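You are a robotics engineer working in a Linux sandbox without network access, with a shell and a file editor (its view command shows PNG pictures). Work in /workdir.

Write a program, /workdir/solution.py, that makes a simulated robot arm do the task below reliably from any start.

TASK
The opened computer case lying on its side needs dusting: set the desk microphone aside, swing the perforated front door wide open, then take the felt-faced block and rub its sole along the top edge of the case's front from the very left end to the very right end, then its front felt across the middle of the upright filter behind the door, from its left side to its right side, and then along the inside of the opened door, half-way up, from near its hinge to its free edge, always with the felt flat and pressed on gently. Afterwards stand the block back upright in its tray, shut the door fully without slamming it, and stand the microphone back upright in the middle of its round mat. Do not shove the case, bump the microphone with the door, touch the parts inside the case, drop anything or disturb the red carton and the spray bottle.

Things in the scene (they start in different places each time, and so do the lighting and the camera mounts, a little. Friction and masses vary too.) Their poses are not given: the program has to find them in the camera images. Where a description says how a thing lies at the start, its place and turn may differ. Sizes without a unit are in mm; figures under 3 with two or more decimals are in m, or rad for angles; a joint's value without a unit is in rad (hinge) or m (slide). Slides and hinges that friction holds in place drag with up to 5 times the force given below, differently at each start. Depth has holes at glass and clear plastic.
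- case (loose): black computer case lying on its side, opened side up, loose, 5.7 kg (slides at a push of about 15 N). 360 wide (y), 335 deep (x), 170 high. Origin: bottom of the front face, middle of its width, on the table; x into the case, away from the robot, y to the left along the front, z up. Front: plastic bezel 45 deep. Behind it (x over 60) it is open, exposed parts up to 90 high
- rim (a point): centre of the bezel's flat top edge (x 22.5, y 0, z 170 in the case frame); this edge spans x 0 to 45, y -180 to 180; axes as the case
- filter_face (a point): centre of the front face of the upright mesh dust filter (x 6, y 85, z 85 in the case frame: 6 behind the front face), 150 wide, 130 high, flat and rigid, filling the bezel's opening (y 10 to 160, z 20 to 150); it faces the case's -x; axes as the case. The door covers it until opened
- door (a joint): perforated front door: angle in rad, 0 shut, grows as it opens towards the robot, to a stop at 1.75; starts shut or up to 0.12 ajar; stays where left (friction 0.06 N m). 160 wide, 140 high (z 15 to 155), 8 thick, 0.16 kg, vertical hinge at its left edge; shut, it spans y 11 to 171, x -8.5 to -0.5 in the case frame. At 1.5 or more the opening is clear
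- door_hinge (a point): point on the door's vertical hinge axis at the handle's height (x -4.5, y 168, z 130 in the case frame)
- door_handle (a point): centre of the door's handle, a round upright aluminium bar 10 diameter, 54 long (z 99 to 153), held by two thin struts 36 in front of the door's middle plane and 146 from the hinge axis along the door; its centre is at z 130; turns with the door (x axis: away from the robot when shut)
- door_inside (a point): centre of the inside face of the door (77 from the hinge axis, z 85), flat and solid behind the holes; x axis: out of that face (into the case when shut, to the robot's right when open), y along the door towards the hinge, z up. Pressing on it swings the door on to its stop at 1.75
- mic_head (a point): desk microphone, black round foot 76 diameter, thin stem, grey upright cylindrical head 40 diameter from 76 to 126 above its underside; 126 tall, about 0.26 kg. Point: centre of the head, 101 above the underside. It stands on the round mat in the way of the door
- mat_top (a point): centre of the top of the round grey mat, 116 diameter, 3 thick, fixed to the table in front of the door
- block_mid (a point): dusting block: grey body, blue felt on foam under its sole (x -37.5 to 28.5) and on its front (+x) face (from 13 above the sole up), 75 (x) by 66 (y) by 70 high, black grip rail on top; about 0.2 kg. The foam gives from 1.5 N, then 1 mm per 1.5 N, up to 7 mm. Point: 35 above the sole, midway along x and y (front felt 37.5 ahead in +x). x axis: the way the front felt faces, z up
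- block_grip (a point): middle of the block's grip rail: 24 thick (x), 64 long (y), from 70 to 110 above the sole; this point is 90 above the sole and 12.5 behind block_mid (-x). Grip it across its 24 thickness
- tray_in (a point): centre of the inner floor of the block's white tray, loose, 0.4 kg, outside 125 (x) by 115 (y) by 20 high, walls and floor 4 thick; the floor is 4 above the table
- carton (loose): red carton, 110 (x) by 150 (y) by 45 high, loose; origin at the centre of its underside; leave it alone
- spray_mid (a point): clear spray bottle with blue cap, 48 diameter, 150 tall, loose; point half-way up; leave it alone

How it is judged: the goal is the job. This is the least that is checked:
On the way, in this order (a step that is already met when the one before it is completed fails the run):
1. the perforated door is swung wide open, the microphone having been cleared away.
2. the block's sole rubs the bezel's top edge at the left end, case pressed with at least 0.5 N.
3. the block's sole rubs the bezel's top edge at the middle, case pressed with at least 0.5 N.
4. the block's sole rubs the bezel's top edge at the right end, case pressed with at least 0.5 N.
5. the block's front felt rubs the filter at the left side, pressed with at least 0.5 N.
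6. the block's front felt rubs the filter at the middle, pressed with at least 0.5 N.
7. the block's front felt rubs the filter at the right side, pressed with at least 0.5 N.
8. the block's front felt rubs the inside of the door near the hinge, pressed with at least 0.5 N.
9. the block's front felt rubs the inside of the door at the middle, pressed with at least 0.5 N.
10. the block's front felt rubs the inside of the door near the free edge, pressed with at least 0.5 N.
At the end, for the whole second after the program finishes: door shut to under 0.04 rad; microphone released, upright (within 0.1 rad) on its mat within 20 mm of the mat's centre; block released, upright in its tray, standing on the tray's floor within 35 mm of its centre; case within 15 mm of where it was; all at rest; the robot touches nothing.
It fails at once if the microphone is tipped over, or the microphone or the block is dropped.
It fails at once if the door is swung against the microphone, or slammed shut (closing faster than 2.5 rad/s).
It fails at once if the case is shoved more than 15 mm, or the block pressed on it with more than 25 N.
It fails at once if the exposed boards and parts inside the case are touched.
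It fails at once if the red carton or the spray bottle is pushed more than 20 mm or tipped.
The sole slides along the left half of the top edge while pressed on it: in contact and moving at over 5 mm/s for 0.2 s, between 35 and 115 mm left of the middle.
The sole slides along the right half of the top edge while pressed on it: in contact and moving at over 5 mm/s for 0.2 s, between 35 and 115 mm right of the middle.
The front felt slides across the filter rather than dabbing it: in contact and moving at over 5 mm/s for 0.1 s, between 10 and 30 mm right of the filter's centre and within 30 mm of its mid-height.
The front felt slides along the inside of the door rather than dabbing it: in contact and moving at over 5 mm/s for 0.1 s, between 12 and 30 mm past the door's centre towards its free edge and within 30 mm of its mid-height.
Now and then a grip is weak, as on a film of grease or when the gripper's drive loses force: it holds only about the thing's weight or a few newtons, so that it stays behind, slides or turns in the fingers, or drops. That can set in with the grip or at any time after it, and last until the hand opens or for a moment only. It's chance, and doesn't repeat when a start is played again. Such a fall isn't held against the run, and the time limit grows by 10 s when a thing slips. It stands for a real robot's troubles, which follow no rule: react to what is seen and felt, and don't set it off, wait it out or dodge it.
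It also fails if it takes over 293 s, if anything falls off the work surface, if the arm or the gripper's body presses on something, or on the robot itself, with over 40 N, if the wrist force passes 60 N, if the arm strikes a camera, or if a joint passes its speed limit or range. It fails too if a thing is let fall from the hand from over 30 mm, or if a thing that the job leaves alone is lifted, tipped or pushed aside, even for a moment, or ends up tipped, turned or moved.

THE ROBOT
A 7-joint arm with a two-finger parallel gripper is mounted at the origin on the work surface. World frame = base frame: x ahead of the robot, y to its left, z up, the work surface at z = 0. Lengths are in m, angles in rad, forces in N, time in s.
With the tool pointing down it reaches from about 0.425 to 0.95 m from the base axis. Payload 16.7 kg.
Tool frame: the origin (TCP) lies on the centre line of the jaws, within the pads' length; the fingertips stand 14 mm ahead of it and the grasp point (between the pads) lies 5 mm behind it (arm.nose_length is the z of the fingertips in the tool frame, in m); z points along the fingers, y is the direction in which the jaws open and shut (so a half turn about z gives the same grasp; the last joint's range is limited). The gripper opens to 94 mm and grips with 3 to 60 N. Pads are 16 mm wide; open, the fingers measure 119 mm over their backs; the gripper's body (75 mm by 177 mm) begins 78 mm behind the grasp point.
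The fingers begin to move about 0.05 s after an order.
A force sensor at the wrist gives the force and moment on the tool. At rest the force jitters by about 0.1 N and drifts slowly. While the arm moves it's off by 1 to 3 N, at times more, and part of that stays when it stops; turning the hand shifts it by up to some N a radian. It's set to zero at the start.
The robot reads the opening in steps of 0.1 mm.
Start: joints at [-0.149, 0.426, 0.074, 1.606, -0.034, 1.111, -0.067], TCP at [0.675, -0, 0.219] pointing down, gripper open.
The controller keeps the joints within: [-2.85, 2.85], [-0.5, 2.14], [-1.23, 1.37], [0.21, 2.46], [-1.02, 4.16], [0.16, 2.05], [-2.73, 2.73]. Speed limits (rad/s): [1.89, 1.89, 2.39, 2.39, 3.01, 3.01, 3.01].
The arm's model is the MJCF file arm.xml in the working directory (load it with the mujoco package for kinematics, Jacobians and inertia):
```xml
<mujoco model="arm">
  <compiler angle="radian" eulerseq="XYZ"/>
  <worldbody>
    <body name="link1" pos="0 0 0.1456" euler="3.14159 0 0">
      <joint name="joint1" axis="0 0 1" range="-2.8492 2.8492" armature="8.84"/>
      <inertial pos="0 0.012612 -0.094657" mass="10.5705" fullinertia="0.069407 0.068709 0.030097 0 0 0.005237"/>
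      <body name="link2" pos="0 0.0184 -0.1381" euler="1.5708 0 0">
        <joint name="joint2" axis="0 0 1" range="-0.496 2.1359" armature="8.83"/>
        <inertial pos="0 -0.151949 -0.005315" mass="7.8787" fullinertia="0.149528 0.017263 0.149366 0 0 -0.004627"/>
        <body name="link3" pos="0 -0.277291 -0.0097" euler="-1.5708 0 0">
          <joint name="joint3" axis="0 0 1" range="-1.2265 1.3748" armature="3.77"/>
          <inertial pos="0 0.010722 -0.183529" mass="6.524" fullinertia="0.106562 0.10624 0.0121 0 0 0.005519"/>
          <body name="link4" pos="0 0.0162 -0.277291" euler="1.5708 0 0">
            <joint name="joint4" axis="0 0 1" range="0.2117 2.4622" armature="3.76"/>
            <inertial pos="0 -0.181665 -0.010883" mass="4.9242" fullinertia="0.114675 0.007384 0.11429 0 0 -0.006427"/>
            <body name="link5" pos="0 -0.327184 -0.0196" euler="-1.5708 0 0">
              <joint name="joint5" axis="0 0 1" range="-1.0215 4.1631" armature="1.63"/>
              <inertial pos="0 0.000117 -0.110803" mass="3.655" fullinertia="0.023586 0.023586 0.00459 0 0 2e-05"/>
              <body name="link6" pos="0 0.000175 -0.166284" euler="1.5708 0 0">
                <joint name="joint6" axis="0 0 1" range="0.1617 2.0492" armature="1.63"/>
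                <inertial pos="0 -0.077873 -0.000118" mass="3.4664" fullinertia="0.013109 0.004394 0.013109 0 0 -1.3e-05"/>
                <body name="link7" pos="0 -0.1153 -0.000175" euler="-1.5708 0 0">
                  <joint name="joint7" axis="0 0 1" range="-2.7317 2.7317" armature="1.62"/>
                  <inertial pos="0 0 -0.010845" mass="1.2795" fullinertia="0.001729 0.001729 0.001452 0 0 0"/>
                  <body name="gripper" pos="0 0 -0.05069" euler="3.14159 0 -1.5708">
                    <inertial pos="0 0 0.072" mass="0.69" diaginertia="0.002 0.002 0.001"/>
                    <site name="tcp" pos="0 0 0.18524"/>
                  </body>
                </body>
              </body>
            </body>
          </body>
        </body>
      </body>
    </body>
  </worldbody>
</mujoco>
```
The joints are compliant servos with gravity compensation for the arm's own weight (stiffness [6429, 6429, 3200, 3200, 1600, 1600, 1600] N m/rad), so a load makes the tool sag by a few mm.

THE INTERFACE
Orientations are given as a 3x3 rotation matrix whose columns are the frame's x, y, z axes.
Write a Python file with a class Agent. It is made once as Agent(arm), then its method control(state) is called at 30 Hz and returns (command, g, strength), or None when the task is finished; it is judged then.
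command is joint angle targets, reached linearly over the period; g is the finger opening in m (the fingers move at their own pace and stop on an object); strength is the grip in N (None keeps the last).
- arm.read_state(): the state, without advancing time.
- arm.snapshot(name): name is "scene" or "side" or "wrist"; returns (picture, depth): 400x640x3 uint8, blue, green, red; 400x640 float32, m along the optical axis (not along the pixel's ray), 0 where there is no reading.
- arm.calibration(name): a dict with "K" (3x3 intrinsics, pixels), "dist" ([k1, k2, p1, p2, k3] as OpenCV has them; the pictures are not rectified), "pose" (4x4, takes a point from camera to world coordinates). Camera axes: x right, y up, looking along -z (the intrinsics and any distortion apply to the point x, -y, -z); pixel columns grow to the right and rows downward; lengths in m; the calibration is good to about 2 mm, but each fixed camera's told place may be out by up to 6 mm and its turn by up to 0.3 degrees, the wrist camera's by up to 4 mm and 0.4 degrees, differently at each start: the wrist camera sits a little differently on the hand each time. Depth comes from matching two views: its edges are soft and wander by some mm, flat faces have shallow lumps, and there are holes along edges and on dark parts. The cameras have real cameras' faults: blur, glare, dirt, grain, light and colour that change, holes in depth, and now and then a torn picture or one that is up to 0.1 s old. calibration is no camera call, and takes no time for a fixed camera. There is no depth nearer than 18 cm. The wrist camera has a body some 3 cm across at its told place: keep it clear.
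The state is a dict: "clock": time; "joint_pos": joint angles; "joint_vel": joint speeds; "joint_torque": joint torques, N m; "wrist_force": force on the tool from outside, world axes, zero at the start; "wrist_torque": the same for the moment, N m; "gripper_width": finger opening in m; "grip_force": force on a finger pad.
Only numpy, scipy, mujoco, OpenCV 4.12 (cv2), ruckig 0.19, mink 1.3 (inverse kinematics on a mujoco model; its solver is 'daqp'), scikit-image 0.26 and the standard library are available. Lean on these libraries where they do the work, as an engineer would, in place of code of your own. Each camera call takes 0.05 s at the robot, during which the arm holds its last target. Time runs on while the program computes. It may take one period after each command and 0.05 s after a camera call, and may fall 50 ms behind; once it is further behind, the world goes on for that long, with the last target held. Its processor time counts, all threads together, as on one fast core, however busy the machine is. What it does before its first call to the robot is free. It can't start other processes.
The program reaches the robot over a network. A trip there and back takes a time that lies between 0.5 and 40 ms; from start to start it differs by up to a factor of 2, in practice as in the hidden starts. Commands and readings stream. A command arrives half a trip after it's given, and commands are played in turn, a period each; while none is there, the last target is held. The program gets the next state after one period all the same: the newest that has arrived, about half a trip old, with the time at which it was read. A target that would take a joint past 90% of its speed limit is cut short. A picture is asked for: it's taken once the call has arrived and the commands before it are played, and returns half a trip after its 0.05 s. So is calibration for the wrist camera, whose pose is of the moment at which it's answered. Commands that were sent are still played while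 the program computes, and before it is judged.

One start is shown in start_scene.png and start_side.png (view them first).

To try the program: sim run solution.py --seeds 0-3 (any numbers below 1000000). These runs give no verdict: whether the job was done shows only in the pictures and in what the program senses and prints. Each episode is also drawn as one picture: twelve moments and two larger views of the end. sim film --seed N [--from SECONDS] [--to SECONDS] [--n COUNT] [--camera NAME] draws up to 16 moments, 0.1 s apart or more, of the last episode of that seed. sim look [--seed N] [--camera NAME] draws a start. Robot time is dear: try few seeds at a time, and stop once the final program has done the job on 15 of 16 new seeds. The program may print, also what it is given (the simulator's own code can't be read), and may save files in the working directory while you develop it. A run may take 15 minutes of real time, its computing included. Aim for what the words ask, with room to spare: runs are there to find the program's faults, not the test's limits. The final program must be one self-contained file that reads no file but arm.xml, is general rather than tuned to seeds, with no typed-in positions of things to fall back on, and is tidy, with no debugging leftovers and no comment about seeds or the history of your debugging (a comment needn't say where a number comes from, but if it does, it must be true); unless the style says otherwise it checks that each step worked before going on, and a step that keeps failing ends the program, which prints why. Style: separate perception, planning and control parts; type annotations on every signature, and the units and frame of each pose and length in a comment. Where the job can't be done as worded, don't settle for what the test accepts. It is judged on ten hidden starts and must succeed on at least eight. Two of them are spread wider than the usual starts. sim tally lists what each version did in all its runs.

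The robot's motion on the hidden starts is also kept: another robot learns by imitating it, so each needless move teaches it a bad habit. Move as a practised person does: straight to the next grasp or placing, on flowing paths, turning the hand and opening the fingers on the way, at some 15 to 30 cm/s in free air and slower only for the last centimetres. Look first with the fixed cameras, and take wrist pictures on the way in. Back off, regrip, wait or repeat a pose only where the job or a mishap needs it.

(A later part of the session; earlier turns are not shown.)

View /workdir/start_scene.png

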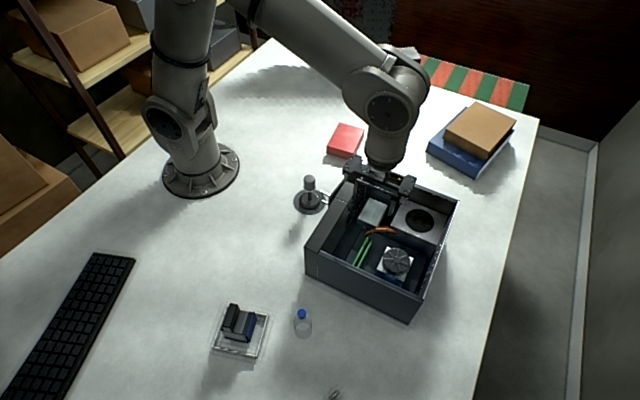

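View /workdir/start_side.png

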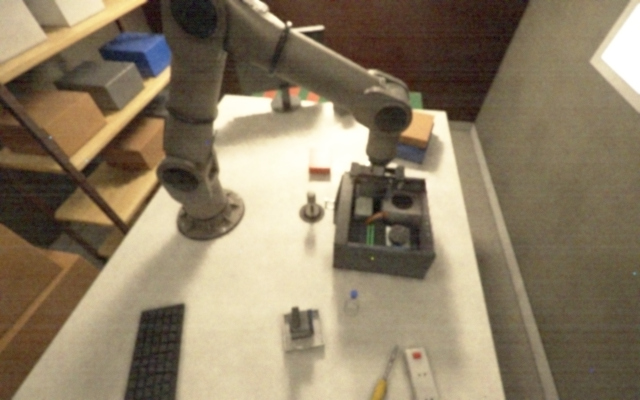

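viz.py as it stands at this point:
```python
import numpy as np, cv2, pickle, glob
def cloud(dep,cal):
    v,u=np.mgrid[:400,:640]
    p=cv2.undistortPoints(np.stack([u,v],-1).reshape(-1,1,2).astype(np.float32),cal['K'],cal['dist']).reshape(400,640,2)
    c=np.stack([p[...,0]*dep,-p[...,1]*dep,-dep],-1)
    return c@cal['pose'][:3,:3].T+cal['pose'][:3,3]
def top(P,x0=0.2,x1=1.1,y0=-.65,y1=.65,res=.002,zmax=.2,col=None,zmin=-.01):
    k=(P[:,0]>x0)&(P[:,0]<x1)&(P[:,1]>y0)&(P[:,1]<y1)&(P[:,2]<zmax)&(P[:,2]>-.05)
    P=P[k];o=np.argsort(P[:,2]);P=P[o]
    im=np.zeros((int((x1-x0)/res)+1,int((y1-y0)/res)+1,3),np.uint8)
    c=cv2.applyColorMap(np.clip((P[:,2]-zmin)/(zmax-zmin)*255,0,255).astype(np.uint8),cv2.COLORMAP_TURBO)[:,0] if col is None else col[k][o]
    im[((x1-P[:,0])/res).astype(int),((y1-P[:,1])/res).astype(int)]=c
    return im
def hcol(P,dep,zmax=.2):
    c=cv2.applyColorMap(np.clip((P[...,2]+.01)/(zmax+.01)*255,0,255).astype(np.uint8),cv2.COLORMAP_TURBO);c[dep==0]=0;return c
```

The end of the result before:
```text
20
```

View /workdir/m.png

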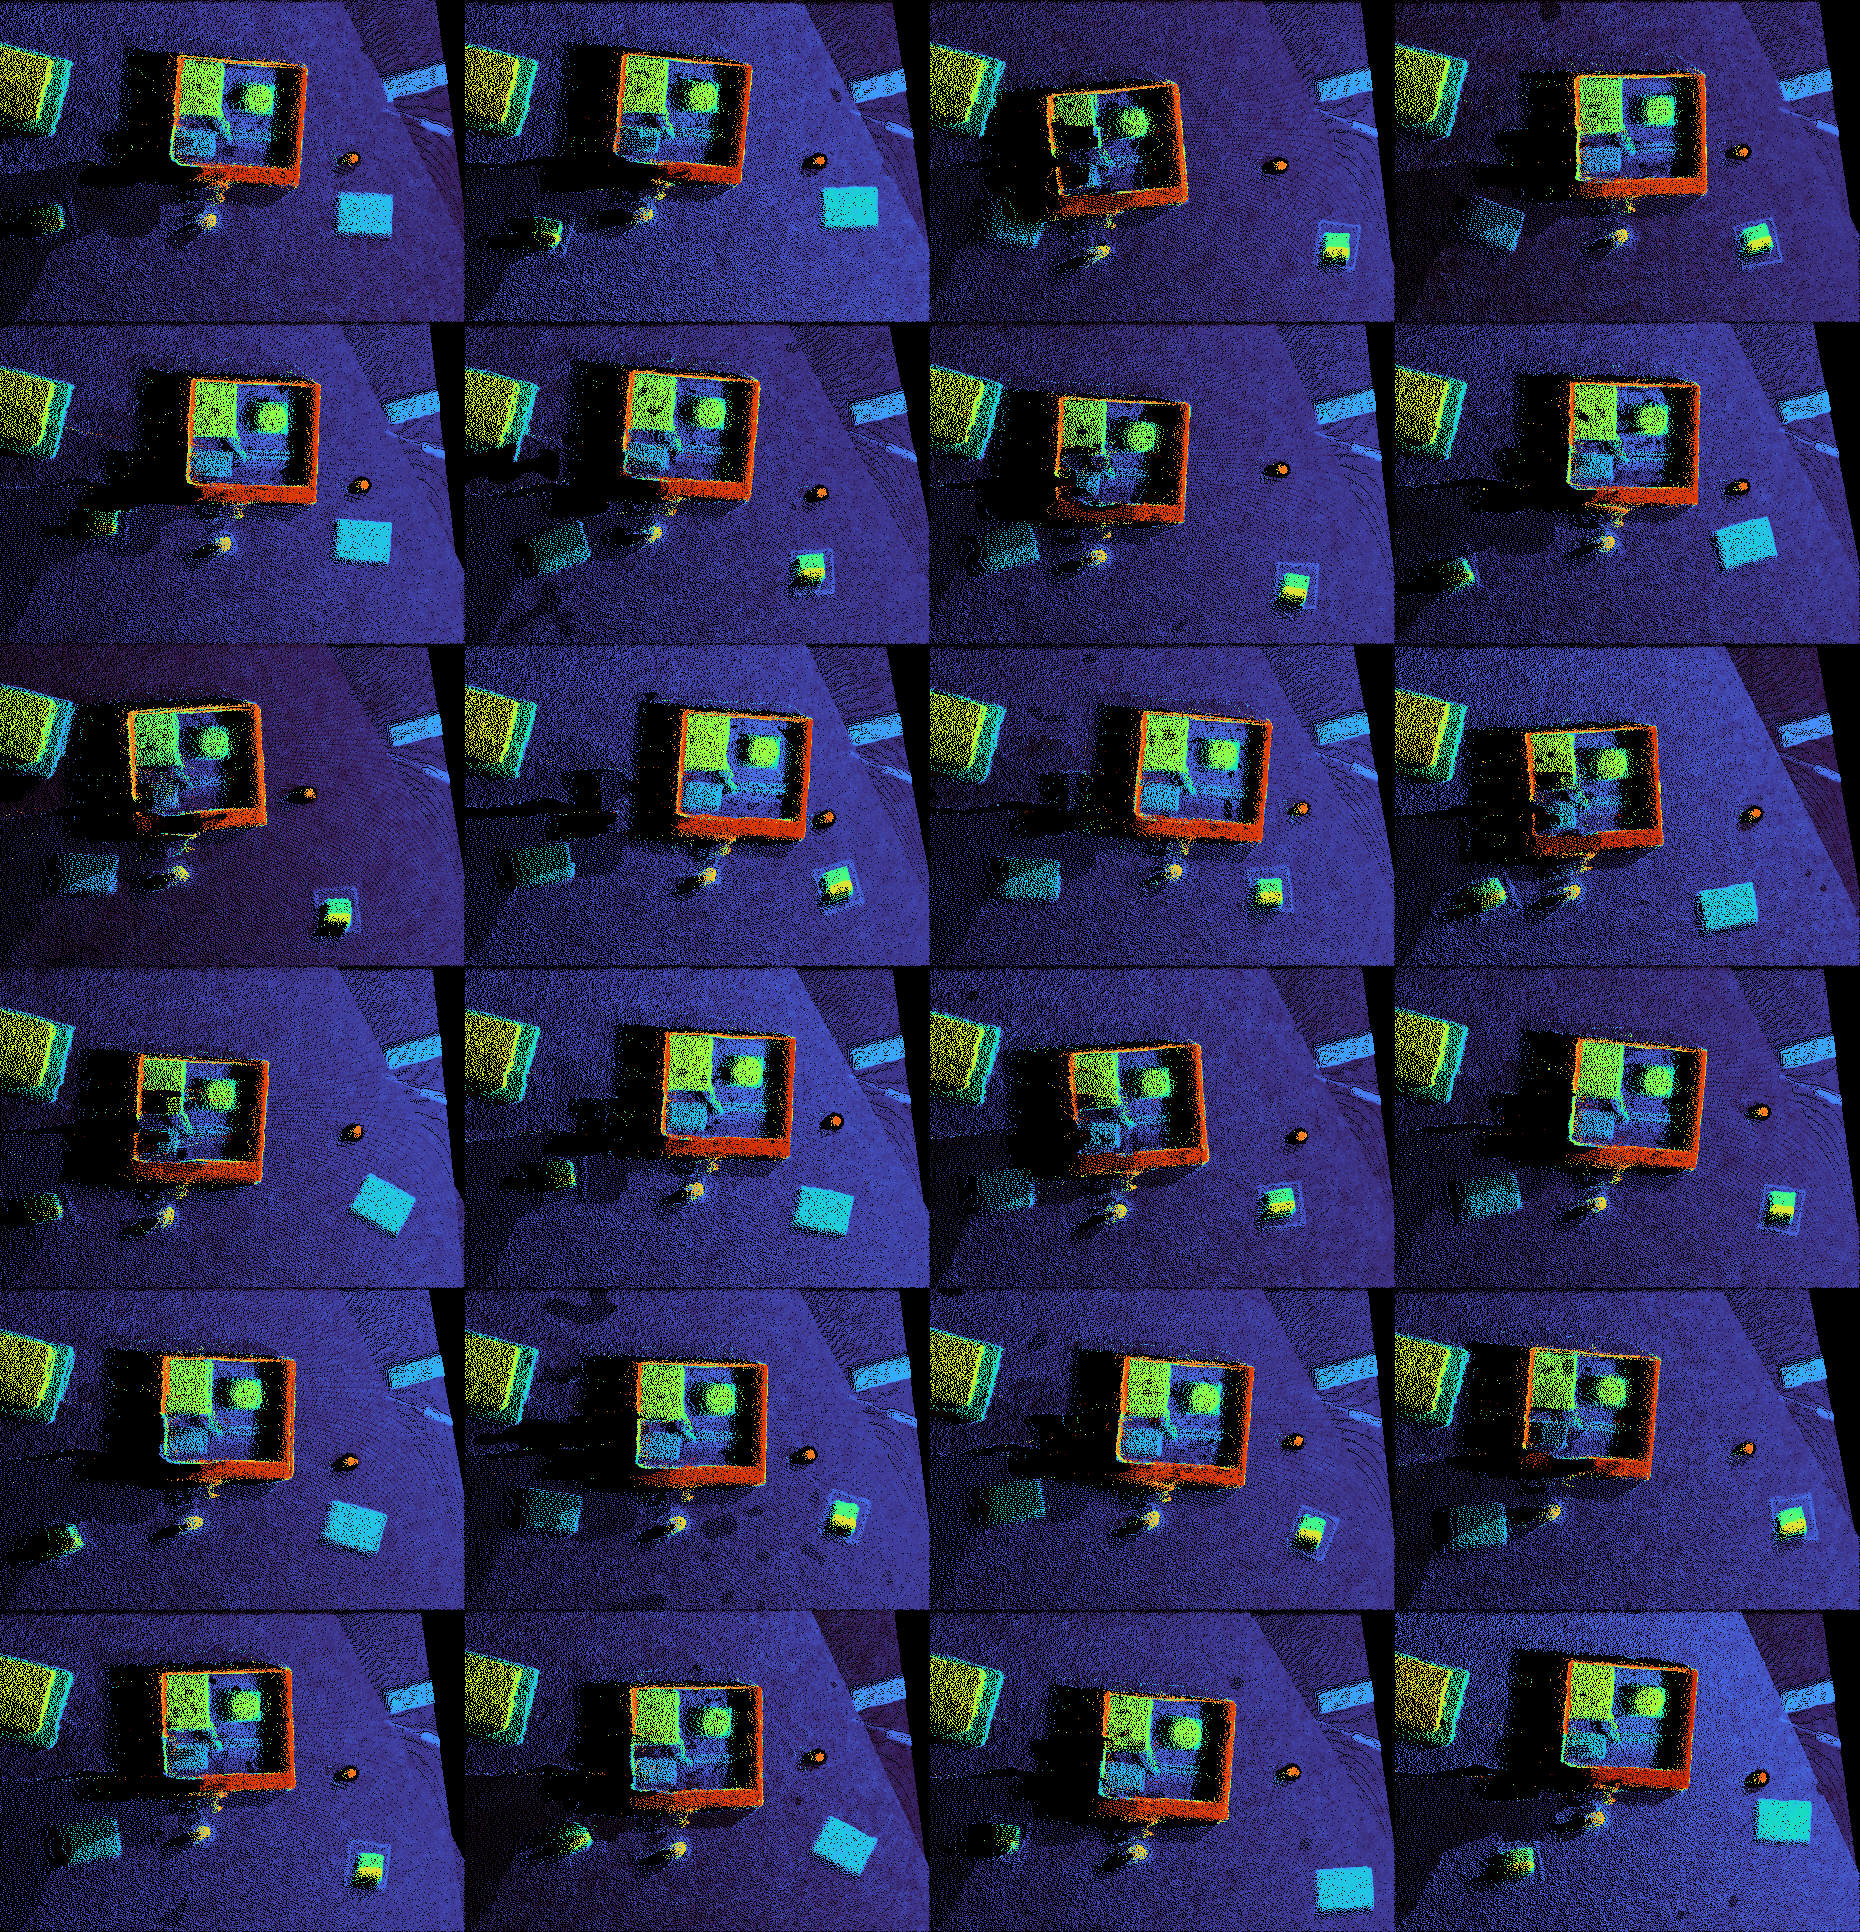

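```bash
cd /workdir; cat > src/b_perc.py <<'E'
# ======================================== Perception ========================================
# Everything is found by shape in the depth pictures, since the light and colours vary widely.
# A cloud is an N x 3 array of points in m, in the world frame unless said otherwise.

BLOCK_BOXES = np.array([  # lower and upper corners, m, block frame
    [[-BLOCK_HALF_LENGTH, -BLOCK_HALF_WIDTH, 0.0], [BLOCK_HALF_LENGTH, BLOCK_HALF_WIDTH, BLOCK_HEIGHT]],
    [[RAIL_X - RAIL_THICKNESS / 2, -RAIL_LENGTH / 2, 0.0], [RAIL_X + RAIL_THICKNESS / 2, RAIL_LENGTH / 2, RAIL_TOP]],
])
WORKSPACE = np.array([[0.10, -0.75], [1.15, 0.75]])  # corners of the searched table area, m, world


class Camera:
    """Turns one camera's depth pictures into clouds."""

    def __init__(self, arm: Any, name: str) -> None:
        self.arm, self.name = arm, name
        calibration = arm.calibration(name)
        self.told_pose = calibration["pose"]  # 4 x 4, camera to world, at the start
        columns, rows = cv2.initInverseRectificationMap(
            calibration["K"], calibration["dist"], np.eye(3), np.eye(3), (640, 400), cv2.CV_32FC1)
        self.rays = np.dstack([columns, -rows, -np.ones_like(rows)])  # per m of depth, camera frame

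    def depth(self) -> Array:
        """A new depth picture (m along the optical axis)."""
        return self.arm.snapshot(self.name)[1]

    def cloud(self, depth: Array, pose: Array, stride: int = 1) -> Array:
        """The picture's points as seen from `pose` (4 x 4), without those smeared over edges."""
        window = np.ones((3, 3), np.uint8)
        spread = cv2.dilate(depth, window) - cv2.erode(np.where(depth > 0, depth, np.inf), window)
        keep = ((depth > 0) & (spread < 0.035 * depth))[::stride, ::stride]
        local = self.rays[::stride, ::stride][keep] * depth[::stride, ::stride][keep][:, None]
        return local @ pose[:3, :3].T + pose[:3, 3]


def fit_plane(points: Array, tolerances: Sequence[float]) -> Array:
    """[a, b, c] of the plane z = a x + b y + c (m), dropping points beyond each tolerance (m) in turn."""
    design = np.column_stack([points[:, :2], np.ones(len(points))])
    plane = np.array([0.0, 0.0, np.median(points[:, 2])])
    for tolerance in tolerances:
        near = np.abs(points[:, 2] - design @ plane) < tolerance
        plane = np.linalg.lstsq(design[near], points[near, 2], rcond=None)[0]
    return plane


def level(cloud: Array, pivot: Array) -> Array:
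    """The cloud turned about `pivot` (m, world) and raised so that the table lies at z = 0."""
    table = cloud[np.abs(cloud[:, 2]) < 0.015][::7]
    if len(table) < 300:
        return cloud
    a, b, c = fit_plane(table, (0.010, 0.005, 0.003))
    turn = Rotation.from_rotvec([-b, a, 0.0]).as_matrix()
    return (cloud - pivot) @ turn.T + pivot - [0.0, 0.0, a * pivot[0] + b * pivot[1] + c]


class Grid:
    """Square cells of side `cell` (m) over the rectangle from `low` to `high` (x, y in m)."""

    def __init__(self, low: Array, high: Array, cell: float) -> None:
        self.low, self.cell = np.asarray(low), cell
        self.shape = tuple(np.ceil((np.asarray(high) - low) / cell).astype(int))

    def index(self, points: Array) -> tuple[Array, Array]:
        """Row and column of each point's cell; points outside go to the border."""
        cells = np.clip((points[:, :2] - self.low) / self.cell, 0, np.array(self.shape) - 1).astype(int)
        return cells[:, 0], cells[:, 1]

    def mean(self, points: Array, values: Array | float) -> Array:
        """The mean of the points' values in each cell, 0 in empty ones."""
        flat, size = np.ravel_multi_index(self.index(points), self.shape), int(np.prod(self.shape))
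        total = np.bincount(flat, np.broadcast_to(values, flat.shape), size)
        return (total / np.maximum(np.bincount(flat, minlength=size), 1)).reshape(self.shape)

    def centres(self) -> Array:
        """x, y (m) of each cell's centre."""
        return self.low + (np.moveaxis(np.indices(self.shape), 0, -1) + 0.5) * self.cell

    def best_match(self, image: Array, template: Array) -> tuple[Array, float]:
        """Where (x, y in m) the centred template correlates best with the image, and how well."""
        score = cv2.filter2D(image.astype(np.float32), -1, template.astype(np.float32),
                             borderType=cv2.BORDER_CONSTANT)
        best = np.unravel_index(score.argmax(), self.shape)
        return self.low + (np.array(best) + 0.5) * self.cell, float(score[best])

    def offsets(self, reach: float) -> Array:
        """x, y (m) of the cells of a centred template that extends `reach` (m) each way."""
        steps = np.arange(-round(reach / self.cell), round(reach / self.cell) + 1) * self.cell
        return np.stack(np.meshgrid(steps, steps, indexing="ij"), -1)


def box_distance(points: Array, boxes: Array) -> Array:
    """Signed distance (m) from each point to the union of the boxes, all in one frame."""
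    beyond = np.abs(points[:, None] - boxes.mean(1)) - (boxes[:, 1] - boxes[:, 0]) / 2
    return (np.linalg.norm(np.maximum(beyond, 0), axis=2) + np.minimum(beyond.max(2), 0)).min(1)


def thin(points: Array, count: int) -> Array:
    """At most about `count` of the points, evenly picked."""
    return points[::max(1, len(points) // count)]


def fit_frame(points: Array, distance: Callable[[Array], Array], guess: Frame, noise: float) -> tuple[Frame, float]:
    """Slide and turn `guess` until the points lie on a shape, given as its distance function (m)
    in its own frame. Also returns the share of points within twice `noise` (m) of the shape."""
    def residual(change: Array) -> Array:
        return distance(guess.child(*change).to_local(points))

    fit = optimize.least_squares(residual, np.zeros(3), loss="cauchy", f_scale=noise,
                                 x_scale=[0.003, 0.003, 0.05], ftol=1e-4, max_nfev=25)
    return guess.child(*fit.x), float(np.mean(np.abs(fit.fun) < 2 * noise))


def case_wall_distance(points: Array) -> Array:
    """Signed distance (m) from points in the case frame to the case's outline, seen from above."""
    return box_distance(points[:, :2], np.array([[[0.0, -CASE_HALF_WIDTH], [CASE_DEPTH, CASE_HALF_WIDTH]]]))


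def find_case(cloud: Array) -> Optional[Frame]:
    """The case's frame to about 1 cm, from the tops of its walls and bezel."""
    grid = Grid(*WORKSPACE, 0.008)
    tops = grid.mean(cloud[between(cloud[:, 2], CASE_HEIGHT - 0.03, CASE_HEIGHT + 0.012)], 1.0)
    offsets = grid.offsets(0.27)
    flat = np.column_stack([offsets.reshape(-1, 2), np.zeros(offsets[..., 0].size)])
    matches = []
    for yaw in np.arange(-0.72, 0.73, 0.04):
        local = Frame(0.0, 0.0, yaw).to_local(flat) + [CASE_DEPTH / 2, 0.0, 0.0]
        wall = case_wall_distance(local)
        template = (wall < 0.004) & ((wall > -0.010) | (local[:, 0] < BEZEL_DEPTH))
        centre, score = grid.best_match(tops, template.reshape(offsets.shape[:2]))
        matches.append((score / template.sum(), Frame(*centre, yaw).child(x=-CASE_DEPTH / 2)))
    share, case = max(matches, key=lambda match: match[0])
    return case if share > 0.35 else None


def loose_things(cloud: Array, case: Frame, door_angle: float, floor: float) -> list[Array]:
    """The clouds of the small things that stand higher than `floor` (m), other than case and door."""
    points = cloud[between(cloud[:, 2], floor, CASE_HEIGHT - 0.005)]
    door = np.array([[[HANDLE[0], HANDLE[1]], [0.0, HANDLE[1]]], [[0.0, -DOOR_LENGTH], [0.0, 0.0]]])
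    points = points[(case_wall_distance(case.to_local(points)) > 0.02)
                    & (box_distance(door_frame(case, door_angle).to_local(points)[:, :2], door) > 0.02)]
    grid = Grid(*WORKSPACE, 0.008)
    labels = ndimage.label(grid.mean(points, 1.0), np.ones((3, 3)))[0][grid.index(points)]
    things = [points[labels == label] for label in np.flatnonzero(np.bincount(labels) >= 15)]
    return [thing for thing in things if np.ptp(thing[:, :2], axis=0).max() < 0.17]


def block_distance(points: Array) -> Array:
    """Signed distance (m) from points in the block frame to the block."""
    return box_distance(points, BLOCK_BOXES)


def find_block(cloud: Array, case: Frame, door_angle: float) -> Optional[Frame]:
    """The frame of the upright block to about 1 cm."""
    best_count, best = 40.0, None
    for thing in loose_things(cloud, case, door_angle, 0.055):
        body = thing[thing[:, 2] < BLOCK_HEIGHT + 0.012]
        top = np.percentile(thing[:, 2], 98)
        if len(body) < 0.2 * len(thing) or abs(top - RAIL_TOP - TRAY_WALL) > 0.012:
            continue
        centre = np.percentile(thing[:, :2], [3, 97], axis=0).mean(0)
        fits = [fit_frame(thin(thing, 150), block_distance, Frame(*centre, yaw, TRAY_WALL), 0.003)
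                for yaw in np.arange(-1, 3) * np.pi / 2]
        block, share = max(fits, key=lambda fit: fit[1])
        if share > 0.6 and share * len(thing) > best_count:
            best_count, best = share * len(thing), block
    return best


E
cat > src/c_plan.py <<'E'
# ========================================= Planning =========================================
# A path is an N x 4 array of hand poses (world), one for each period.

FREE_SPEED, CARRY_SPEED, NEAR_SPEED = 0.28, 0.22, 0.07  # m/s
TURN_RADIUS = 0.17  # m of travel that take as long as turning the hand by 1 rad
POSE_SCALE = np.array([1.0, 1.0, 1.0, TURN_RADIUS])


@dataclass(frozen=True)
class Waypoint:
    pose: Array  # hand pose, world
    speed: float  # m/s on the way to it
    rounding: float = 0.0  # m before and after it over which the corner is cut


def plan_path(start: Array, waypoints: Sequence[Waypoint], smoothing: float = 0.45) -> Array:
    """A path from rest to rest through the waypoints, its speed changes spread over `smoothing` (s)."""
    corners = [start] + [waypoint.pose for waypoint in waypoints]
    lengths = np.maximum(np.linalg.norm(np.diff(corners, axis=0) * POSE_SCALE, axis=1), 1e-9)
    poses, speeds = [start], []
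    for i, waypoint in enumerate(waypoints):
        if waypoint.rounding == 0 or i + 1 == len(waypoints):
            poses.append(waypoint.pose)
            speeds.append(waypoint.speed)
            continue
        room_before = np.linalg.norm((poses[-1] - waypoint.pose) * POSE_SCALE)
        room_after = lengths[i + 1] / (2 if waypoints[i + 1].rounding else 1)
        entry = waypoint.pose + (corners[i] - waypoint.pose) * min(waypoint.rounding, room_before) / lengths[i]
        leave = waypoint.pose + (corners[i + 2] - waypoint.pose) * min(waypoint.rounding, room_after) / lengths[i + 1]
        for s in np.linspace(0, 1, 9):
            poses.append((1 - s) ** 2 * entry + 2 * s * (1 - s) * waypoint.pose + s ** 2 * leave)
            speeds.append((1 - s) * waypoint.speed + s * waypoints[i + 1].speed)
    durations = np.linalg.norm(np.diff(poses, axis=0) * POSE_SCALE, axis=1) / speeds
    times = np.append(0.0, np.cumsum(durations))
    window = signal.windows.hann(round(smoothing / PERIOD) + 2)[1:-1]
    ticks = np.arange(2 - len(window), np.ceil(times[-1] / PERIOD) + len(window)) * PERIOD
    return np.column_stack([np.convolve(np.interp(ticks, times, axis), window / window.sum(), "valid")
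                            for axis in np.transpose(poses)])


def at_height(pose: Array, z: float) -> Array:
    """The hand pose with its TCP at height z (m, world)."""
    return np.array([pose[0], pose[1], z, pose[3]])


def raised(pose: Array, rise: float) -> Array:
    """The hand pose moved up by `rise` (m)."""
    return at_height(pose, pose[2] + rise)


class Kinematics:
    """Converts between joint angles and the tool's pose."""

    def __init__(self) -> None:
        self.model = mujoco.MjModel.from_xml_path("arm.xml")
        self.data = mujoco.MjData(self.model)
        self.configuration = mink.Configuration(self.model)
        self.reach = mink.FrameTask("tcp", "site", position_cost=1.0, orientation_cost=0.5)
        self.posture = mink.PostureTask(self.model, cost=[0.0, 0.0, 0.003, 0.0, 0.0, 0.0, 0.0], gain=0.02)
        self.posture.set_target(np.zeros(self.model.nq))
        self.limits = [mink.ConfigurationLimit(self.model, min_distance_from_limits=0.03)]

    def tool_pose(self, joints: Array) -> Array:
        """The 4 x 4 pose (tool to world, m) at these joint angles (rad)."""
        self.data.qpos[:] = joints
        mujoco.mj_kinematics(self.model, self.data)
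        pose = np.eye(4)
        pose[:3, :3], pose[:3, 3] = self.data.site("tcp").xmat.reshape(3, 3), self.data.site("tcp").xpos
        return pose

    def hand_pose(self, joints: Array) -> Array:
        """The hand pose (world) at these joint angles (rad)."""
        tool = self.tool_pose(joints)
        return np.append(tool[:3, 3], np.arctan2(tool[1, 1], tool[0, 1]))

    def joints_for(self, pose: Array, near: Array) -> Array:
        """Joint angles (rad), close to `near`, that put the hand at `pose` (world)."""
        turn = mink.SO3.from_rpy_radians(np.pi, 0.0, pose[3] + np.pi / 2)
        self.reach.set_target(mink.SE3.from_rotation_and_translation(turn, pose[:3]))
        self.configuration.update(near)
        for _ in range(2):
            velocity = mink.solve_ik(self.configuration, [self.reach, self.posture], PERIOD, "daqp",
                                     damping=1e-7, limits=self.limits)
            self.configuration.integrate_inplace(velocity, PERIOD)
        if np.linalg.norm(self.reach.compute_error(self.configuration)) > 0.01:
            raise StepFailed(f"the hand cannot reach {np.round(pose, 3)}")
        return self.configuration.q


E
cat > stage1_tail.py <<'E'
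import pickle,time
class Agent:
    def __init__(s,arm):
        s.arm=arm;s.kin=Kinematics();s.g=s.run();s.log=[]
    def control(s,st):
        s.st=st
        return next(s.g,None)
    def go(s,w):
        for p in plan_path(s.pose,w):
            s.q=s.kin.joints_for(p,s.q);s.pose=p;s.log.append((p,s.st));yield s.q,.094,20
    def snap(s,tag):
        for i in range(3): s.log.append((s.pose,s.st));yield s.q,.094,20
        s.d[tag]=(s.arm.snapshot('wrist'),s.arm.calibration('wrist'),s.arm.read_state())
    def run(s):
        s.q=s.st['joint_pos'];s.pose=s.kin.hand_pose(s.q);s.d={}
        cl=[]
        for n in ('scene','side'):
            c=Camera(s.arm,n);P=c.cloud(c.depth(),c.told_pose);P=P[between(P[:,0],.1,1.15)&(abs(P[:,1])<.75)&(P[:,2]>-.03)];cl.append(level(P,c.told_pose[:3,3]))
        P=np.vstack(cl);case=find_case(P);b=find_block(P,case,0.05);print(case,b,s.arm.read_state()['clock'])
        s.d['case']=(case.x,case.y,case.yaw);s.d['block']=(b.x,b.y,b.yaw)
        s.d['w0']=(s.arm.snapshot('wrist'),s.arm.calibration('wrist'),s.arm.read_state())
        yield from s.go([Waypoint(case.hand(-.015,.02,.25,np.pi/2),.28)])
        yield from s.snap('w1')
        yield from s.go([Waypoint(b.hand(RAIL_X,0,.19),.28)])
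        yield from s.snap('w2')
        s.d['log']=s.log
        pickle.dump(s.d,open(f'data/st1_{time.time():.3f}.pkl','wb'))
E
cat src/a_head.py src/b_perc.py src/c_plan.py > lib.py
cat > t2.py <<'E'
from lib import *
import pickle,glob,time,viz
class A:
    def __init__(s,d): s.d=d
    def calibration(s,n): return s.d[n+'_cal']
    def snapshot(s,n): return s.d[n][0]
for f in sorted(glob.glob('data/cap*')):
    d=pickle.load(open(f,'rb'));cl=[];t=time.process_time()
    for n in ('scene','side'):
        c=Camera(A(d),n);P=c.cloud(c.depth(),c.told_pose);P=P[between(P[:,0],.1,1.15)&(abs(P[:,1])<.75)&(P[:,2]>-.03)];cl.append(level(P,c.told_pose[:3,3]))
    t1=time.process_time();P=np.vstack(cl);case=find_case(P);t2=time.process_time();b=find_block(P,case,0.05)
    print(np.round([case.x,case.y,case.yaw],3),b and np.round([b.x,b.y,b.yaw],3),np.round([t1-t,t2-t1,time.process_time()-t2],3), np.round(np.median(cl[0][abs(cl[0][:,2])<.01][:,2]),4))
dep=c.depth();print(abs(viz.cloud(np.ones_like(dep),d['wrist_cal'])-(Camera(A(d),'wrist').rays@d['wrist_cal']['pose'][:3,:3].T+d['wrist_cal']['pose'][:3,3])).max())
E
OMP_NUM_THREADS=1 python t2.py
```

```text
[ 0.593 -0.005 -0.08 ] [0.48  0.509 0.183] [0.128 0.071 0.028] 0.0
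[ 0.61   0.058 -0.12 ] [ 0.452  0.417 -0.234] [0.12  0.072 0.024] 0.0001
[0.522 0.106 0.12 ] [ 0.407 -0.487  0.008] [0.111 0.074 0.022] 0.0
[ 0.552 -0.034  0.   ] [ 0.428 -0.363  0.339] [0.108 0.073 0.032] 0.0
[ 0.601 -0.051 -0.04 ] [ 0.538  0.357 -0.119] [0.111 0.072 0.024] 0.0
[ 0.617  0.027 -0.08 ] [ 0.409 -0.323  0.107] [0.115 0.075 0.025] -0.0
[ 0.545  0.117 -0.04 ] [ 0.355 -0.372 -0.159] [0.114 0.071 0.024] -0.0
[ 0.593 -0.011 -0.04 ] [0.392 0.475 0.467] [0.114 0.069 0.028] 0.0
[0.585 0.089 0.08 ] [ 0.344 -0.294 -0.004] [0.111 0.072 0.023] -0.0001
[ 0.569 -0.117 -0.08 ] [ 0.427 -0.398  0.287] [0.115 0.071 0.029] 0.0
[ 0.561 -0.101 -0.08 ] [ 0.402 -0.301  0.054] [0.107 0.072 0.021] 0.0
[0.529 0.079 0.04 ] [0.396 0.379 0.534] [0.11  0.068 0.028] 0.0
[ 0.505  0.101 -0.04 ] [0.426 0.519 0.298] [0.118 0.075 0.031] 0.0
[ 0.577 -0.083 -0.04 ] [0.522 0.381 0.145] [0.112 0.066 0.024] 0.0
[0.537 0.049 0.08 ] [ 0.435 -0.333  0.19 ] [0.116 0.075 0.025] 0.0001
[ 0.545 -0.021 -0.08 ] [ 0.428 -0.433 -0.056] [0.122 0.071 0.023] 0.0001
[0.568 0.014 0.   ] [0.391 0.465 0.505] [0.121 0.072 0.034] -0.0
[ 0.552 -0.01   0.   ] [ 0.457 -0.411 -0.197] [0.11  0.069 0.023] 0.0
[ 0.561 -0.053 -0.08 ] [ 0.419 -0.417 -0.265] [0.112 0.068 0.022] 0.0001
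[ 0.585  0.115 -0.08 ] [ 0.443 -0.463  0.269] [0.11  0.066 0.035] 0.0
[0.6   0.006 0.   ] [ 0.378 -0.388 -0.074] [0.108 0.066 0.026] -0.0
[ 0.552 -0.002  0.   ] [0.459 0.344 0.594] [0.106 0.064 0.027] 0.0
[ 0.521 -0.003 -0.04 ] [ 0.464  0.437 -0.02 ] [0.114 0.071 0.033] 0.0
[ 0.609  0.011 -0.08 ] [0.394 0.297 0.002] [0.116 0.074 0.024] 0.0002
0.0
```

```bash
cd /workdir; cat lib.py stage1_tail.py > stage1.py; sim run stage1.py --seeds 0-3
cat > t3.py <<'E'
from viz import *
rows=[];r2=[]
for f in sorted(glob.glob('data/st1*')):
    d=pickle.load(open(f,'rb'));r=[]
    for t in ('w1','w2'):
        (im,dep),cal,st=d[t];r+= [im,hcol(cloud(dep,cal),dep)]
    rows.append(np.hstack(r))
cv2.imwrite('m.png',cv2.resize(np.vstack(rows),None,fx=.8,fy=.8))
E
python t3.py
```

View /workdir/m.png

```text
seed 0: ran (5.73 s, 0.17 s of it while the program computed)
  peaks (forces smoothed over 0.04 s; joint_speed as a share of its limit): {'wrist_N': 2.11, 'joint_speed': 0.46}
  printed:
    Frame(x=np.float64(0.6090357141943112), y=np.float64(0.05138571123983636), yaw=np.float64(-0.0799999999999994), z=np.float64(0.0)) Frame(x=np.float64(0.4518461011574857), y=np.float64(0.41775843681287766), yaw=np.float64(-0.2352175845131259), z=np.float64(0.004)) 0.3167
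seed 1: ran (6.68 s, 0.14 s of it while the program computed)
  peaks (forces smoothed over 0.04 s; joint_speed as a share of its limit): {'wrist_N': 2.59, 'joint_speed': 0.38}
  printed:
    Frame(x=np.float64(0.5217045534944773), y=np.float64(0.10594820527910588), yaw=np.float64(0.12000000000000077), z=np.float64(0.0)) Frame(x=np.float64(0.40633445849345146), y=np.float64(-0.4879764519942666), yaw=np.float64(-0.028481764480085287), z=np.float64(0.004)) 0.275
seed 2: ran (5.91 s, 0.13 s of it while the program computed)
  peaks (forces smoothed over 0.04 s; joint_speed as a share of its limit): {'wrist_N': 2.56, 'joint_speed': 0.49}
  printed:
    Frame(x=np.float64(0.5930357141943112), y=np.float64(-0.004614288760163688), yaw=np.float64(-0.0799999999999994), z=np.float64(0.0)) Frame(x=np.float64(0.4799729990174616), y=np.float64(0.51044741994369), yaw=np.float64(0.1801800799527093), z=np.float64(0.004)) 0.2667
seed 3: ran (5.61 s, 0.14 s of it while the program computed)
  peaks (forces smoothed over 0.04 s; joint_speed as a share of its limit): {'wrist_N': 2.32, 'joint_speed': 0.48}
  printed:
    Frame(x=np.float64(0.5525), y=np.float64(-0.03400000000000014), yaw=np.float64(6.661338147750939e-16), z=np.float64(0.0)) Frame(x=np.float64(0.4273889418350982), y=np.float64(-0.3630412387734852), yaw=np.float64(0.32339101448470825), z=np.float64(0.004)) 0.275
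seed 0 drawn, picture: /workdir/pics/film_28_0.png
seed 1 drawn, picture: /workdir/pics/film_28_1.png
seed 2 drawn, picture: /workdir/pics/film_28_2.png
seed 3 drawn, picture: /workdir/pics/film_28_3.png
4 run
```

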